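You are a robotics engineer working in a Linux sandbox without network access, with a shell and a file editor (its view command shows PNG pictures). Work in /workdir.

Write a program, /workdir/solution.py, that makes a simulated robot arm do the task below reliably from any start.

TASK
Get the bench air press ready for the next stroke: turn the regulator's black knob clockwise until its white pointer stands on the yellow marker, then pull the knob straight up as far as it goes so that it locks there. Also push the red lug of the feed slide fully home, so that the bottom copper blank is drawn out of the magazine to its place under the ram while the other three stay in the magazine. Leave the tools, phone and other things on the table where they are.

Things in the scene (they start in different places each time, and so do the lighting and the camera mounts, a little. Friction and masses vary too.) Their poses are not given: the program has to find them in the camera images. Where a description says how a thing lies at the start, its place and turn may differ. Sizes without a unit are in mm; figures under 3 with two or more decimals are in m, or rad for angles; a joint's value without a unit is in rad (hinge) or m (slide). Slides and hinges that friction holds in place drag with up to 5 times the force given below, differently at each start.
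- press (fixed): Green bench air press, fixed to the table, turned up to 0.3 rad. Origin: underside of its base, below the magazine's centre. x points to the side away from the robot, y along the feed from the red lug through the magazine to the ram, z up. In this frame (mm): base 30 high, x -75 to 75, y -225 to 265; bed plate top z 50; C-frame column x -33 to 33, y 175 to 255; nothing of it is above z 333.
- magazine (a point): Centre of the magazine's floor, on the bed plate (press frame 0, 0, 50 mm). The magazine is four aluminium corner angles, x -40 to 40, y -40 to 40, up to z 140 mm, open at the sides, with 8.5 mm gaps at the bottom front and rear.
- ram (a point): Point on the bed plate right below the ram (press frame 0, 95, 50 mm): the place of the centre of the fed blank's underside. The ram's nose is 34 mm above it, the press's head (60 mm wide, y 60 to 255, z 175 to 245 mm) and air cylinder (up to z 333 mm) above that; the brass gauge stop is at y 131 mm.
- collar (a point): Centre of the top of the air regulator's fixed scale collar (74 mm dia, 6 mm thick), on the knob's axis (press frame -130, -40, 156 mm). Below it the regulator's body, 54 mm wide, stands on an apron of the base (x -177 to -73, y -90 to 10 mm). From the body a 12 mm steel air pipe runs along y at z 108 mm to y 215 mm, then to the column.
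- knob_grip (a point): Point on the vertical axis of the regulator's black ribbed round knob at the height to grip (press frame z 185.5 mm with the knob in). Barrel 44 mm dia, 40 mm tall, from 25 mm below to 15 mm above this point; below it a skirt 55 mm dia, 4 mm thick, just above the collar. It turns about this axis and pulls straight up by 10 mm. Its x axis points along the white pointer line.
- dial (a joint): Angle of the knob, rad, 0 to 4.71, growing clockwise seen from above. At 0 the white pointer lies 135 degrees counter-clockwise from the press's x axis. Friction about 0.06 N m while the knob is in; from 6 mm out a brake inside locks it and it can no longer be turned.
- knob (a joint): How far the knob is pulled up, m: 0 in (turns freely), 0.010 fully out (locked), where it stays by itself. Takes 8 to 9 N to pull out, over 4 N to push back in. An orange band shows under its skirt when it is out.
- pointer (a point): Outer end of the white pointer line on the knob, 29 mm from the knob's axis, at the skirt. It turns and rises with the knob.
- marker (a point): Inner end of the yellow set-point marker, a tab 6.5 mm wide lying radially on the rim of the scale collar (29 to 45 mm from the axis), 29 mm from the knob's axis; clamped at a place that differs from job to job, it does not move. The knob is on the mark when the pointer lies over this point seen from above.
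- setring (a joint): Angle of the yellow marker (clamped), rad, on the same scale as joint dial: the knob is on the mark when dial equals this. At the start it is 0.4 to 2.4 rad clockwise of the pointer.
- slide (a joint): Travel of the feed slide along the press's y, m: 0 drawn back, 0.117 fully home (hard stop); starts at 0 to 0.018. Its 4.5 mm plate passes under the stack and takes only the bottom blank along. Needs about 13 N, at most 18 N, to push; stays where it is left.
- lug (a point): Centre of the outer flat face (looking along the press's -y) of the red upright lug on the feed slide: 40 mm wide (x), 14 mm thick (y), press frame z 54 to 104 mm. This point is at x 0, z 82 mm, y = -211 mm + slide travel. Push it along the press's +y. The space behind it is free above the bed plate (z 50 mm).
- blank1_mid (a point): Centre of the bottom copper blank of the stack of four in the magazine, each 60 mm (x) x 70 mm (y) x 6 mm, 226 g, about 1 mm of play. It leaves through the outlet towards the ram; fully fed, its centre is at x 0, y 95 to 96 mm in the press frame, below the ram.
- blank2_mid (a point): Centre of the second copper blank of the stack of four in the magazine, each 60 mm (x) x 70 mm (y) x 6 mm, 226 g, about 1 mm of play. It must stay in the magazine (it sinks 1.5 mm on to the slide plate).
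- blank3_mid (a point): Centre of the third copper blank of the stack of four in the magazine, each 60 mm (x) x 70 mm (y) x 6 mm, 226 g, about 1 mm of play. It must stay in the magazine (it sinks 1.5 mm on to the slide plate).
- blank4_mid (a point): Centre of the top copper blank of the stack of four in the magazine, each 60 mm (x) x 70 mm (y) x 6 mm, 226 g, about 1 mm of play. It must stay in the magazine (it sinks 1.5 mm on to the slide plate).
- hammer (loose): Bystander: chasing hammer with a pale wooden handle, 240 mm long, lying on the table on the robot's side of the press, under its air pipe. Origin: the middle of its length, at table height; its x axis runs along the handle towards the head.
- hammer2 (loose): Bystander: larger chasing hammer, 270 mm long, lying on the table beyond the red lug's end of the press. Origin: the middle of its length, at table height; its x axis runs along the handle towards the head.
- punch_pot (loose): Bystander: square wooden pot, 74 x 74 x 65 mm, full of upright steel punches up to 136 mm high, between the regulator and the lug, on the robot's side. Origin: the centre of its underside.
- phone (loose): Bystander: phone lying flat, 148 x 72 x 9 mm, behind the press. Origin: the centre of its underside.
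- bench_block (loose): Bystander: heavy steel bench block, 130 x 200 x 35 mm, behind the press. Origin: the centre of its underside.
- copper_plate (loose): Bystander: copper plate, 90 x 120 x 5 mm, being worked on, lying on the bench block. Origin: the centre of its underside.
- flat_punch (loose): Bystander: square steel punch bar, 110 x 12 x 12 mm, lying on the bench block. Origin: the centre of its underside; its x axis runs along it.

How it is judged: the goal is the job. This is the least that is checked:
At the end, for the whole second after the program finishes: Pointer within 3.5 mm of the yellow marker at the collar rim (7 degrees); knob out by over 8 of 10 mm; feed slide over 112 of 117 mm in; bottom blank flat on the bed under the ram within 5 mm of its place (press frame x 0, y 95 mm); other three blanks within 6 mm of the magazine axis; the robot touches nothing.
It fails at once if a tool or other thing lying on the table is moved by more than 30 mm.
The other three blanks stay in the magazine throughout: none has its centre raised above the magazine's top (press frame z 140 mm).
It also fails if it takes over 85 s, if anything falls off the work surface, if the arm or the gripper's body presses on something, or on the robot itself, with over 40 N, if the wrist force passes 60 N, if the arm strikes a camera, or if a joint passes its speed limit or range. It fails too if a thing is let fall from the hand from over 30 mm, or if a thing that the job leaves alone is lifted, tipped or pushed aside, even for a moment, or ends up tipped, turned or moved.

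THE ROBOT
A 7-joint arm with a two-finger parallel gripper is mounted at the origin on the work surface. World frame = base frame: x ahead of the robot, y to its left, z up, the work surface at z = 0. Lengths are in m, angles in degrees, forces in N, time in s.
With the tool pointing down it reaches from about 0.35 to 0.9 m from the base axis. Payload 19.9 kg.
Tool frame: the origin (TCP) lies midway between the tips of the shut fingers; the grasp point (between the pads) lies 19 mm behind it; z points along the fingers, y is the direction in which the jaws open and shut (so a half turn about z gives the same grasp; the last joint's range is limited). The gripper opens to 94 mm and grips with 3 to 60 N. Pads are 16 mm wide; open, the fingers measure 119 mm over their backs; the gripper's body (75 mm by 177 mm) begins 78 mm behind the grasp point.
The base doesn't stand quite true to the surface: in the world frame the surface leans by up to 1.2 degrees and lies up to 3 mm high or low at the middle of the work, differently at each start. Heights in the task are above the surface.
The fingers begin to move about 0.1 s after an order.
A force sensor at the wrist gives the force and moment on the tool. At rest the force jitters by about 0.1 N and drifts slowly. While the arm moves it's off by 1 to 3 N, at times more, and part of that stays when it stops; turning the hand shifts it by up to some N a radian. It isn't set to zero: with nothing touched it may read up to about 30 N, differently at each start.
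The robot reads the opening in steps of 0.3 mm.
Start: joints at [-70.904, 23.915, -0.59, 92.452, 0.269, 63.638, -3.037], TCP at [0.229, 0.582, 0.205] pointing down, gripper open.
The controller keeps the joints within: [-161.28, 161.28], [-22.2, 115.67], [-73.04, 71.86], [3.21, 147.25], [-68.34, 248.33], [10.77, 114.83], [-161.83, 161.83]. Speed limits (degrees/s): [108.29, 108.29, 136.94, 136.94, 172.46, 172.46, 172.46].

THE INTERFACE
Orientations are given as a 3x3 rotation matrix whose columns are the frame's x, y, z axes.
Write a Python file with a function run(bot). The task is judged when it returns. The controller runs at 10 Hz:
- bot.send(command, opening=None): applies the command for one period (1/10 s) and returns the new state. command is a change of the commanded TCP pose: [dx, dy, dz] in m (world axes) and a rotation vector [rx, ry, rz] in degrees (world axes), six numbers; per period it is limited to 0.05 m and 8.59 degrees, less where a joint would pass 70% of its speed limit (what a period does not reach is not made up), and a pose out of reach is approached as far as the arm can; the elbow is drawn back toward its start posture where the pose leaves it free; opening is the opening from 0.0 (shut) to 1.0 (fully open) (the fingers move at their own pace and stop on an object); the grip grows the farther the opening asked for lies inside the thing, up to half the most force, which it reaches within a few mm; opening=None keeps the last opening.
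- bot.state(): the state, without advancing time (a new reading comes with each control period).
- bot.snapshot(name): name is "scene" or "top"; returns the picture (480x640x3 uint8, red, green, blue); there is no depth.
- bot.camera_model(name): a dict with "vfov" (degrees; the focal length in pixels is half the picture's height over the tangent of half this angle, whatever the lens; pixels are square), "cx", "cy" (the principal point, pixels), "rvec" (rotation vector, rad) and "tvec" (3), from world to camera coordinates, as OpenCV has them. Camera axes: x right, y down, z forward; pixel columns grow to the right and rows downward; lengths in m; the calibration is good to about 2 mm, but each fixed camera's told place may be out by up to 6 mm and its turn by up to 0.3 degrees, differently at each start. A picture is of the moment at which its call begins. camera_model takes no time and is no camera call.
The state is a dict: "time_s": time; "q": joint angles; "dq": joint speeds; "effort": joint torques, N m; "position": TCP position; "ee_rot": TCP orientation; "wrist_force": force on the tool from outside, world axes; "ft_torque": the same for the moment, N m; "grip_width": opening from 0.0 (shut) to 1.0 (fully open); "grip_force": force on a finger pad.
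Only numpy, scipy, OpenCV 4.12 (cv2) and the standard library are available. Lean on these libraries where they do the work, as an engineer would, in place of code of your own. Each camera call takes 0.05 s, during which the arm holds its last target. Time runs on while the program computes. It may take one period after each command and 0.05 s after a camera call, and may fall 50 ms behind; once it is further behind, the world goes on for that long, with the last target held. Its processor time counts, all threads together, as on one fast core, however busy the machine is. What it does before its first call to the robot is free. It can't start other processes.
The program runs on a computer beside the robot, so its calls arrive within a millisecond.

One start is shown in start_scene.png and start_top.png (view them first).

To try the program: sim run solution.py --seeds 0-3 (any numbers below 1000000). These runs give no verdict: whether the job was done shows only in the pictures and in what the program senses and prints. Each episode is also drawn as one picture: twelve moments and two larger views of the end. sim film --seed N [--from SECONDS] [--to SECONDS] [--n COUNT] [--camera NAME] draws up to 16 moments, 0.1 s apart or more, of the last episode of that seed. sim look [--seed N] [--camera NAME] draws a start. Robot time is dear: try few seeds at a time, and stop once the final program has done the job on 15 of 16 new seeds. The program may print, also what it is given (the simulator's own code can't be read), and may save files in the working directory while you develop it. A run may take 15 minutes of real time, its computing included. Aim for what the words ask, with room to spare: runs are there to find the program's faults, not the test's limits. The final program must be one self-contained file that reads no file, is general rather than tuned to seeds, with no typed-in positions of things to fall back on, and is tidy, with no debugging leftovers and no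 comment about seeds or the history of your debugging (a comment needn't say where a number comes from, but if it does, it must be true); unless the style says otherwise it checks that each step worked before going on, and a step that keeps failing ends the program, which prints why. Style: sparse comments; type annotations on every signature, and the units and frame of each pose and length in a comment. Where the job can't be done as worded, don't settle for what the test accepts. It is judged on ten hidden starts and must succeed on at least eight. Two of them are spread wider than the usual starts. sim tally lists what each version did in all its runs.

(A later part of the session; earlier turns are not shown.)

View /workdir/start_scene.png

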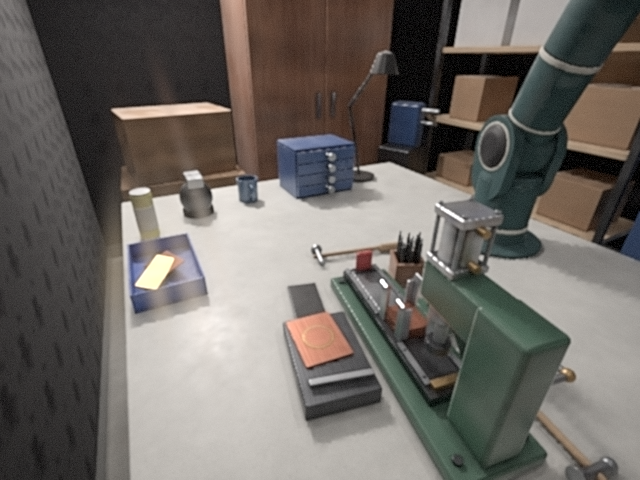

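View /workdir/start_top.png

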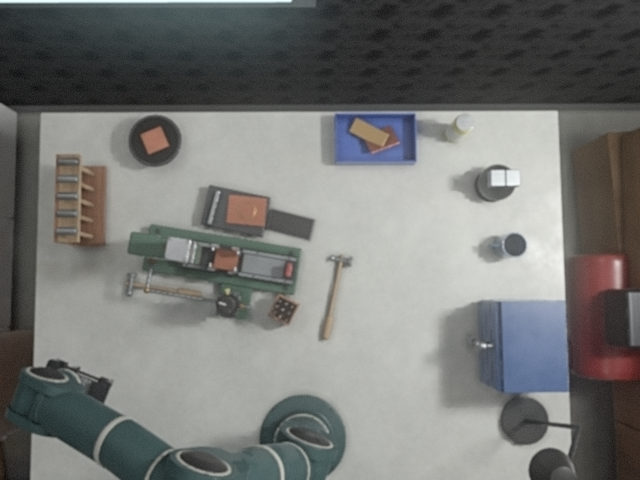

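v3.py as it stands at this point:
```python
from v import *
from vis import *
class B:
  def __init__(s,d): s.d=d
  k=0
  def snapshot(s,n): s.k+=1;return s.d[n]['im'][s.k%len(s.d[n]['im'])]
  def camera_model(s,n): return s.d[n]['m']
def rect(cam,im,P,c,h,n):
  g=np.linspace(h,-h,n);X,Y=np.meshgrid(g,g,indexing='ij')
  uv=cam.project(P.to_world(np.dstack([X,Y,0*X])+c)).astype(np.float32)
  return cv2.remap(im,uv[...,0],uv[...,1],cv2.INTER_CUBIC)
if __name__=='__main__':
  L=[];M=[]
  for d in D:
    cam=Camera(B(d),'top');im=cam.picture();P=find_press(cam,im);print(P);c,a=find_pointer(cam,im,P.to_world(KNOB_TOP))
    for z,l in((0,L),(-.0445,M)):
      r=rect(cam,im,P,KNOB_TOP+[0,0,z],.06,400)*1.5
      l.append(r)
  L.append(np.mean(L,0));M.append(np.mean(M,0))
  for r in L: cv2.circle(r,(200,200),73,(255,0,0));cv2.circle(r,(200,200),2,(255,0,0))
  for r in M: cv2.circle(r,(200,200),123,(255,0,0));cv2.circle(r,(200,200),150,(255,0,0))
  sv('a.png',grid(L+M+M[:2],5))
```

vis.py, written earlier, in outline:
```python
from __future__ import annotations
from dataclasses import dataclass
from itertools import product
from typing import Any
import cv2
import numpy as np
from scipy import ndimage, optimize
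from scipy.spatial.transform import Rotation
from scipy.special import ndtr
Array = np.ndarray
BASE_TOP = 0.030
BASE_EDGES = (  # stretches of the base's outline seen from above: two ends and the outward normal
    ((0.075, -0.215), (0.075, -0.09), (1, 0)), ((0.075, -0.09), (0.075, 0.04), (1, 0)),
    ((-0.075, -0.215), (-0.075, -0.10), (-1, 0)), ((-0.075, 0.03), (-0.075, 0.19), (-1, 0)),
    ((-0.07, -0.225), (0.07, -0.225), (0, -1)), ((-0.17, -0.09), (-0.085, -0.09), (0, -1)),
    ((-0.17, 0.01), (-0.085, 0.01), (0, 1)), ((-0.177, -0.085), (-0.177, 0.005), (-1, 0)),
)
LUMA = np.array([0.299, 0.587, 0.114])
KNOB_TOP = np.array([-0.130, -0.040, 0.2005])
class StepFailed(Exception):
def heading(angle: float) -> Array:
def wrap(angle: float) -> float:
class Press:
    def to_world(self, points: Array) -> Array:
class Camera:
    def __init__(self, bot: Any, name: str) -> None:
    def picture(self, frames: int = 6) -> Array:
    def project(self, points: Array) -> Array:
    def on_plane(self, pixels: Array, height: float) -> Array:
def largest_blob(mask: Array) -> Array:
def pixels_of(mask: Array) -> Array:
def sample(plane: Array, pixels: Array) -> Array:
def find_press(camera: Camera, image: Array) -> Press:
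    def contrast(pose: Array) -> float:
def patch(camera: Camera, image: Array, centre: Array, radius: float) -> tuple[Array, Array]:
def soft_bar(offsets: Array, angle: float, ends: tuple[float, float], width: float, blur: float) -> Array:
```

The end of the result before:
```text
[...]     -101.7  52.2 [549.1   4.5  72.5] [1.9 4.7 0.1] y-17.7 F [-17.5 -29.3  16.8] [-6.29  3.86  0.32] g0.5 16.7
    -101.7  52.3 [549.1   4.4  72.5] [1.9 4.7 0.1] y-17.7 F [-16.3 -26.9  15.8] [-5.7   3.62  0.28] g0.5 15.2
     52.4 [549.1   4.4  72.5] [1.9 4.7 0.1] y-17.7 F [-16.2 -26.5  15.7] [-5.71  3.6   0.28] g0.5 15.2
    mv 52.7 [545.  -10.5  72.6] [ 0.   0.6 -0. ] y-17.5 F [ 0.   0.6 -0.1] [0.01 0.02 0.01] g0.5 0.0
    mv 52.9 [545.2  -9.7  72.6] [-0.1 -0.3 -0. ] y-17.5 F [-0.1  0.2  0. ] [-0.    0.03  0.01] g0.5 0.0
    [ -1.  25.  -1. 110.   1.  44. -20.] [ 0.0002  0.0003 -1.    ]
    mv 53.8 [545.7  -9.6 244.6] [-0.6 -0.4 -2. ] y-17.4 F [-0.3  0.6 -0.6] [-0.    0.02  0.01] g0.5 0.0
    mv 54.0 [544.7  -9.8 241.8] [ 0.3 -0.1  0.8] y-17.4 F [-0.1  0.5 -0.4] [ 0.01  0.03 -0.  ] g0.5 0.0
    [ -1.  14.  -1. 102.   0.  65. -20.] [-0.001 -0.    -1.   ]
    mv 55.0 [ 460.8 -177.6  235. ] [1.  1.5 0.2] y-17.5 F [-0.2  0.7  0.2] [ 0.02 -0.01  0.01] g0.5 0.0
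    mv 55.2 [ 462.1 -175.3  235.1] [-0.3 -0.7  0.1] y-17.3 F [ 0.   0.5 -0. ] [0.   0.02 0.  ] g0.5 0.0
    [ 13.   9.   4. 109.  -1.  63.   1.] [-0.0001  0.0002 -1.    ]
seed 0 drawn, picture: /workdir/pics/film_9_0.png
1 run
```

```bash
cd /workdir; cat > v4.py <<'E'
from v3 import *
np.set_printoptions(suppress=True)
d=pickle.load(open('data/exp.pkl','rb'));cam=Camera(B(d),'top');I=d['top']['im'];P=find_press(cam,I[0]);print(np.degrees(d['turns']))
L=[]
for im in I:
  find_pointer(cam,im,P.to_world(KNOB_TOP));L.append(rect(cam,im,P,KNOB_TOP,.06,400)*1.5)
sv('a.png',np.vstack([grid(L,3),np.hstack([I[1][:,:600],I[-1][:,:600]]),np.hstack([cv2.resize(x[180:420,280:580],None,fx=2,fy=2,interpolation=2) for x in (d['scene']['im'][0],d['scene']['im'][-1])])]))
E
python3 v4.py
```

View /workdir/a.png

View /workdir/pics/film_9_0.png

```text
-0.49317994713783264
[-29.91356779 -29.91515733 -29.90646752 -29.90453775]
ptr [ -0.6  -1.2 101.2  65.3 195.7   3.3  23.3] 3.9
ptr [ -1.1  -2.   70.8  61.  198.3   3.3  24.7] 4.1
ptr [ -1.1  -1.4  40.8  60.  200.2   3.3  23.4] 5.6
ptr [ -1.3  -1.1  10.1  60.5 198.    3.2  22.6] 6.2
ptr [ -1.2  -0.6 -20.1  56.9 216.5   3.3  21.3] 6.2
ptr [ -1.2  -0.5 -20.2  59.1 216.3   3.3  21.3] 6.2
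```

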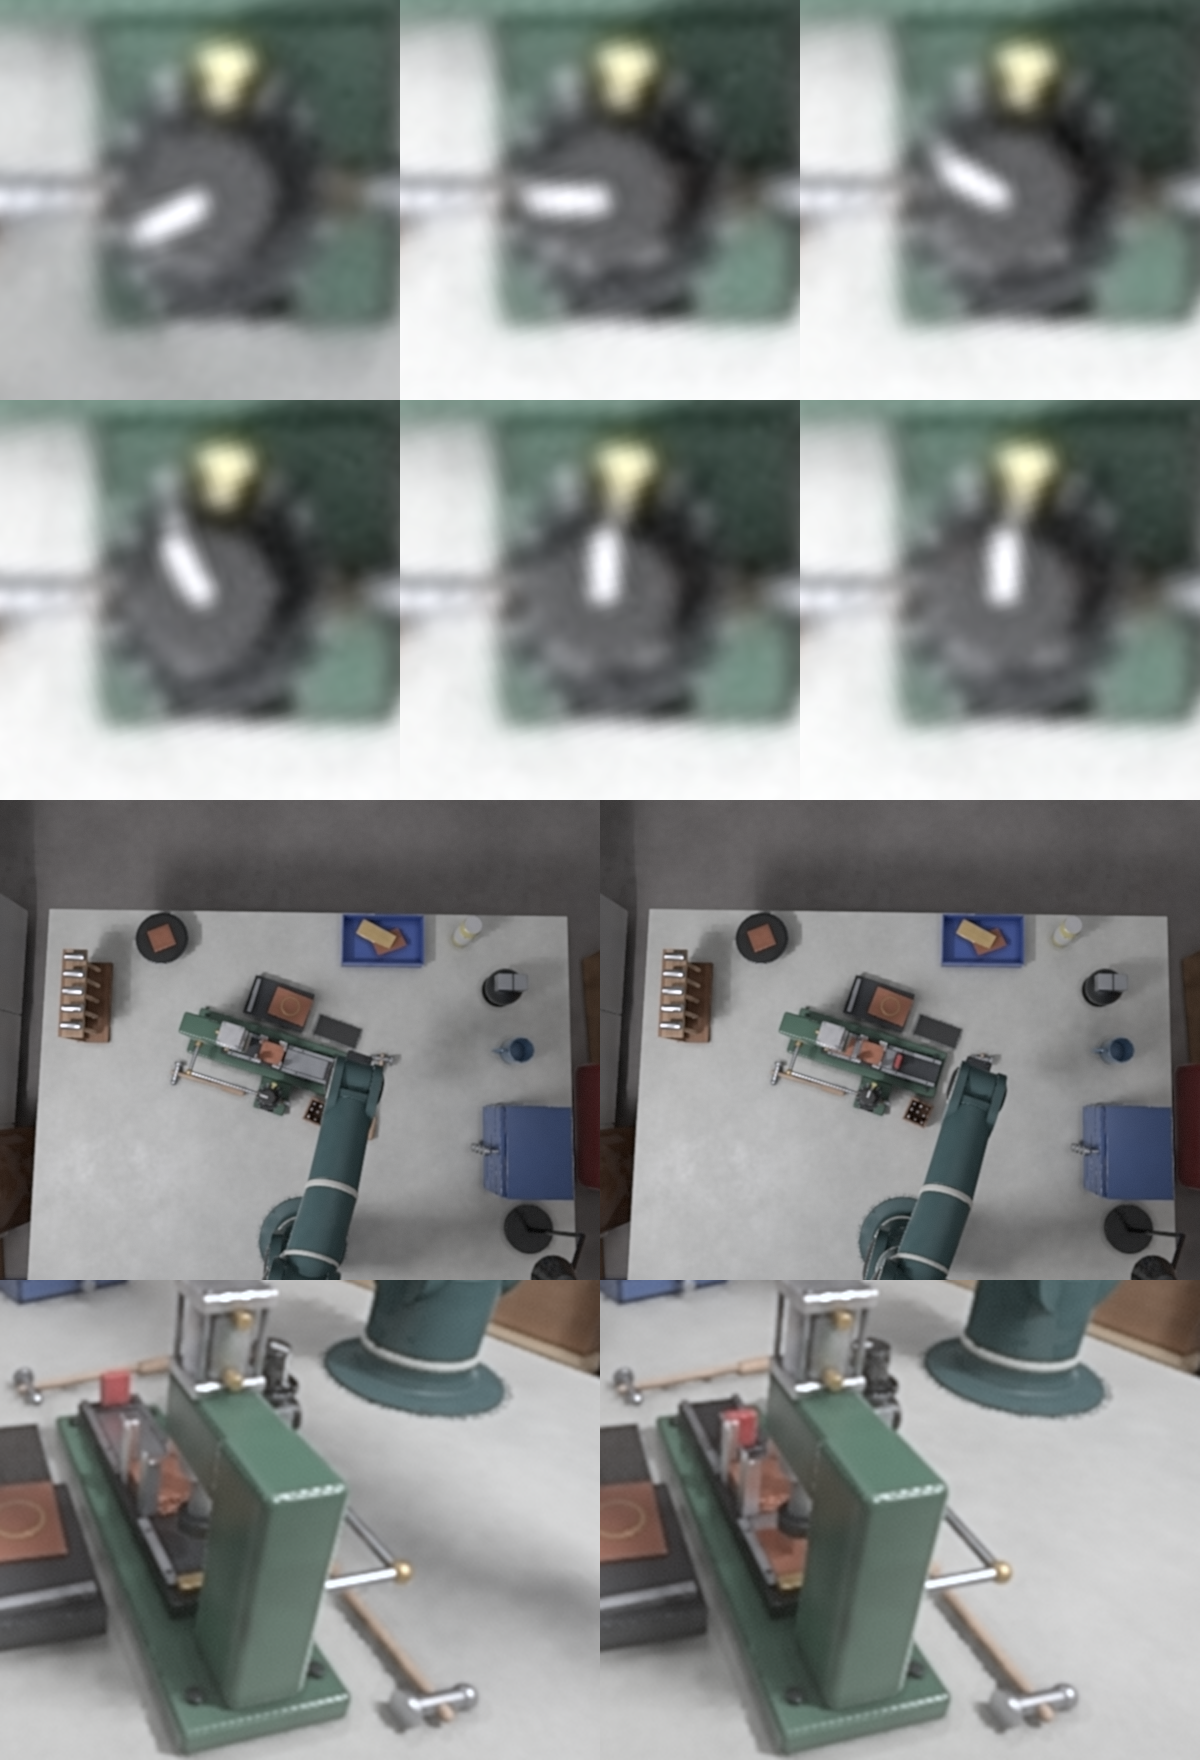

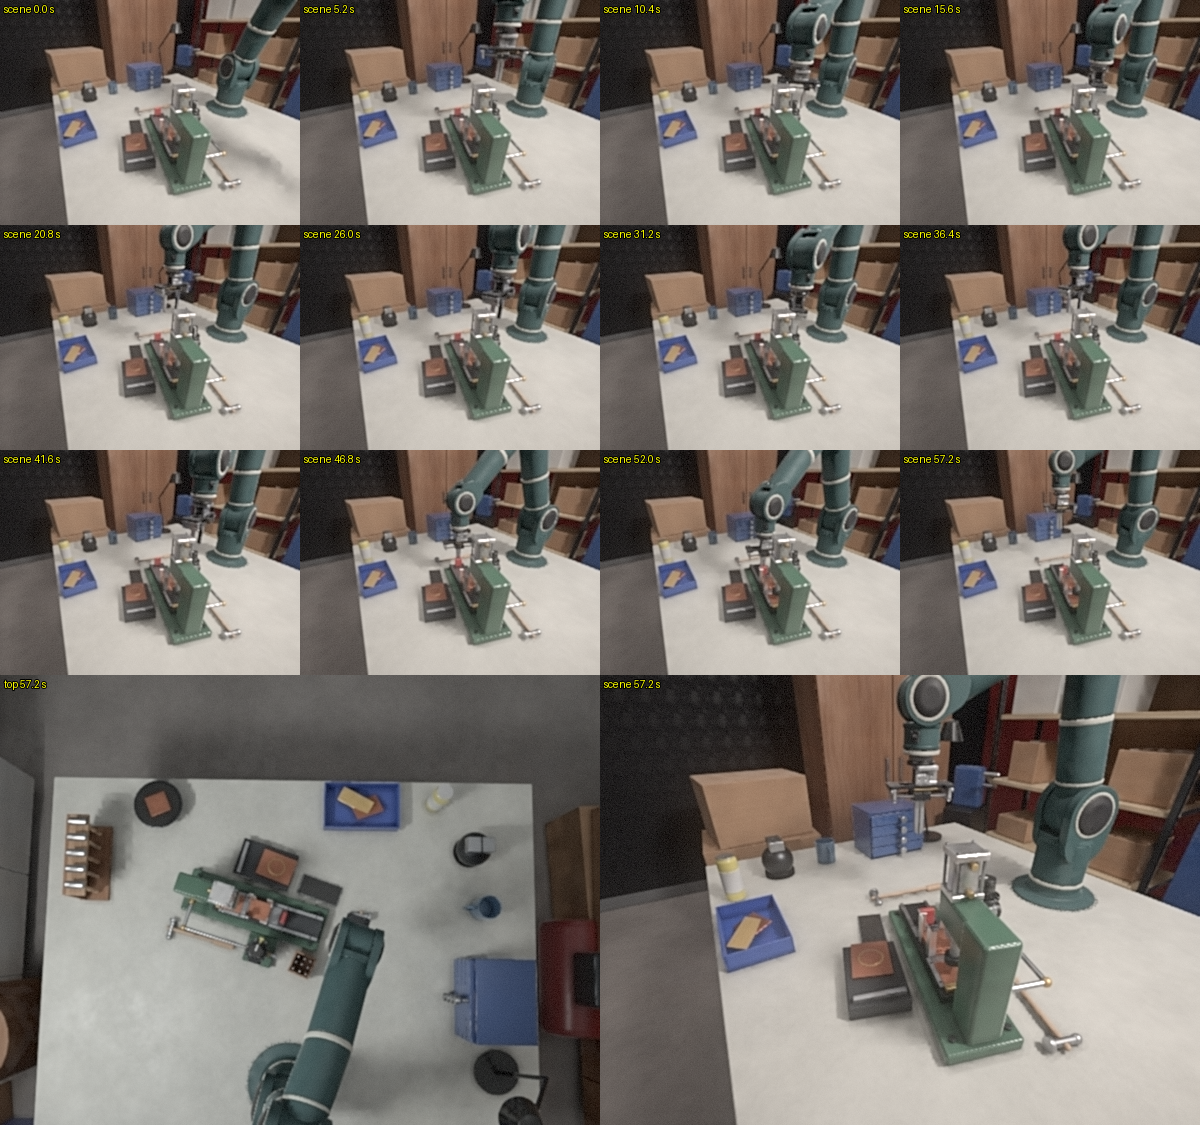

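```bash
cd /workdir; cat > v5.py <<'E'
from v3 import *
import vis
vis.print=lambda *a:None
np.set_printoptions(suppress=True,linewidth=200)
L=[];M=[]
for d in D:
  cam=Camera(B(d),'top');im=cam.picture();P=find_press(cam,im);c,a=find_pointer(cam,im,P.to_world(KNOB_TOP))
  c=c-[0,0,.043]
  Y=im@np.array([.5,.5,-1],np.float32)
  an=a-np.arange(0,2*np.pi,.02);ring=np.array([[c+r*heading(t) for r in(.030,.033,.036)] for t in an])
  pr=sample(Y,cam.project(ring)).mean(1);m=an[pr.argmax()];oth=pr[abs(wrap(an-m))>.6].max()
  o,col=patch(cam,im,c,.06)
  k=np.hypot(*(o-.039*heading(m)[:2]).T)<.016;y=(col@[.5,.5,-1])[k];oo=o[k]
  f=optimize.least_squares(lambda p:p[1]+p[2]*soft_bar(oo,p[0],(p[4],p[4]+.016),.0065,p[3])-y,[m,0,50,.004,.029],x_scale=[.1,10,10,1e-3,1e-3])
  k=(soft_bar(o,m,(.024,.05),.02,1e-4)>.5)&(np.hypot(*o.T)<.036);y2=(col@LUMA)[k];o2=o[k]
  g=optimize.least_squares(lambda p:p[1]+p[2]*soft_bar(o2,p[0],(p[4],.06),.0065,p[3])-y2,[m,50,100,.003,.029],x_scale=[.1,10,10,1e-3,1e-3])
  k=(soft_bar(o,m,(.025,.048),.022,1e-4)>.5);y2=(col@LUMA)[k];o2=o[k]
  h=optimize.least_squares(lambda p:p[1]+p[5]*ndtr((np.hypot(*o2.T)-.037)/.003)+p[2]*(soft_bar(o2,p[0],(p[4],p[4]+.008),.0065,p[3])+soft_bar(o2,p[0],(p[4]+.008,p[4]+.016),p[6],p[3]))-y2,[m,50,100,.003,.029,0,.012],x_scale=[.1,10,10,1e-3,1e-3,10,1e-3])
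  print('pk %.0f other %.0f'%(pr.max(),oth),np.degrees([m,f.x[0],g.x[0],h.x[0]]).round(1),(f.x[1:]*[1,1,1e3,1e3]).round(1),(h.x[1:]*[1,1,1e3,1e3,1,1e3]).round(1),h.fun.std().round(1))
  Q=Press(c,f.x[0]);r=rect(cam,im,Q,np.array([.025,0,0]),.035,350)*1.4;r[:,175]=(255,0,0);L.append(r)
  r=rect(cam,np.dstack([Y*6]*3),Q,np.array([.025,0,0]),.035,350);r[:,175]=(255,0,0);M.append(r)
sv('a.png',grid(L+M,4))
d=pickle.load(open('data/exp.pkl','rb'));cam=Camera(B(d),'top');I=d['top']['im'];P=find_press(cam,I[0])
for im in I[0],I[-1]:
  ys=np.arange(-.22,.1,.006)
  for nm,w in(('R-G',[1,-1,0]),('G-B',[0,1,-1])):print(nm,sample(im@np.array(w),cam.project(P.to_world(np.c_[0*ys,ys,0*ys+.104]))).round().astype(int))
E
python3 v5.py
```

View /workdir/a.png

```text
pk 24 other 2 [-21.5 -22.  -20.1 -20.7] [ -4.8 172.2   8.2  30.6] [ 51.2 124.1   2.9  28.9  20.   13.2] 6.8
pk 26 other 5 [10.7 11.9 11.8 12.1] [ -0.7 125.6   7.3  29.6] [ 47.2 118.6   3.2  27.9  11.7  14.9] 5.0
pk 22 other 8 [24.2 22.9 22.3 23. ] [ -1.2 120.3   7.3  30.8] [ 42.8 157.4   3.7  28.6  54.7   3.3] 9.0
pk 12 other 2 [22.4 22.5 22.  20.6] [-2.2 84.3  7.6 31.9] [ 35.  140.2   4.7  32.6 -34.3  26.3] 4.9
pk 16 other 12 [6.2 5.3 4.6 4.2] [ 0.1 71.6  6.7 30.4] [ 30.8 137.3   4.3  28.1  35.1   5.2] 4.3
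pk 25 other 8 [20.1 20.6 20.6 20.6] [ -1.1 130.    7.4  29.7] [ 35.  250.3   4.3  27.6  67.2   4.2] 5.7
pk 14 other 13 [-3.3 -3.  -3.1 -2.8] [-0.  66.4  7.3 29.5] [46.9 60.3  3.2 28.4  9.7 13. ] 3.3
pk 22 other 12 [-14.1 -15.  -13.2 -13.3] [ -1.8 123.    7.4  30.8] [ 58.1 119.4   3.5  29.    5.2  15.8] 7.8
R-G [-5 -4  1 18 44 61 50 23  4 -1 -2 -2 -3 -3 -3 -3 -3 -2 -2 -3 -2 -2 -2 -2 -2 -2 -2 -2 -1  5 19 35 44 47 47 46 44 42 41 41 42 39 27 11  1 -2 -2 -1  2  4  3  2  2  1]
G-B [ 2  1 -1 -2 -3 -3 -2 -3 -5 -6 -6 -6 -7 -6 -7 -6 -6 -6 -6 -6 -6 -6 -6 -6 -6 -6 -6 -6 -5 -2  6 11 15 16 16 16 15 15 15 14 14 12  8  2 -3 -4 -4 -3  0  1  3  1 -2 -3]
R-G [-3 -4 -3 -2 -2 -2 -2 -2 -2 -2 -2 -2 -2 -2 -2 -2 -2 -1 -1  3 17 44 62 55 28  7  0 -1  0  3 15 32 43 46 47 45 43 41 40 41 42 38 25  9  2  7 21 30 28 16  6  2  2  1]
G-B [ 2  0 -3 -4 -4 -4 -4 -4 -4 -4 -4 -4 -4 -4 -4 -4 -4 -4 -3 -2 -2 -2 -2 -3 -2 -4 -5 -5 -5 -3  3  9 14 16 16 16 15 14 14 14 14 11  6 -1 -4 -2  4 10 10  6  4  1 -2 -3]
```

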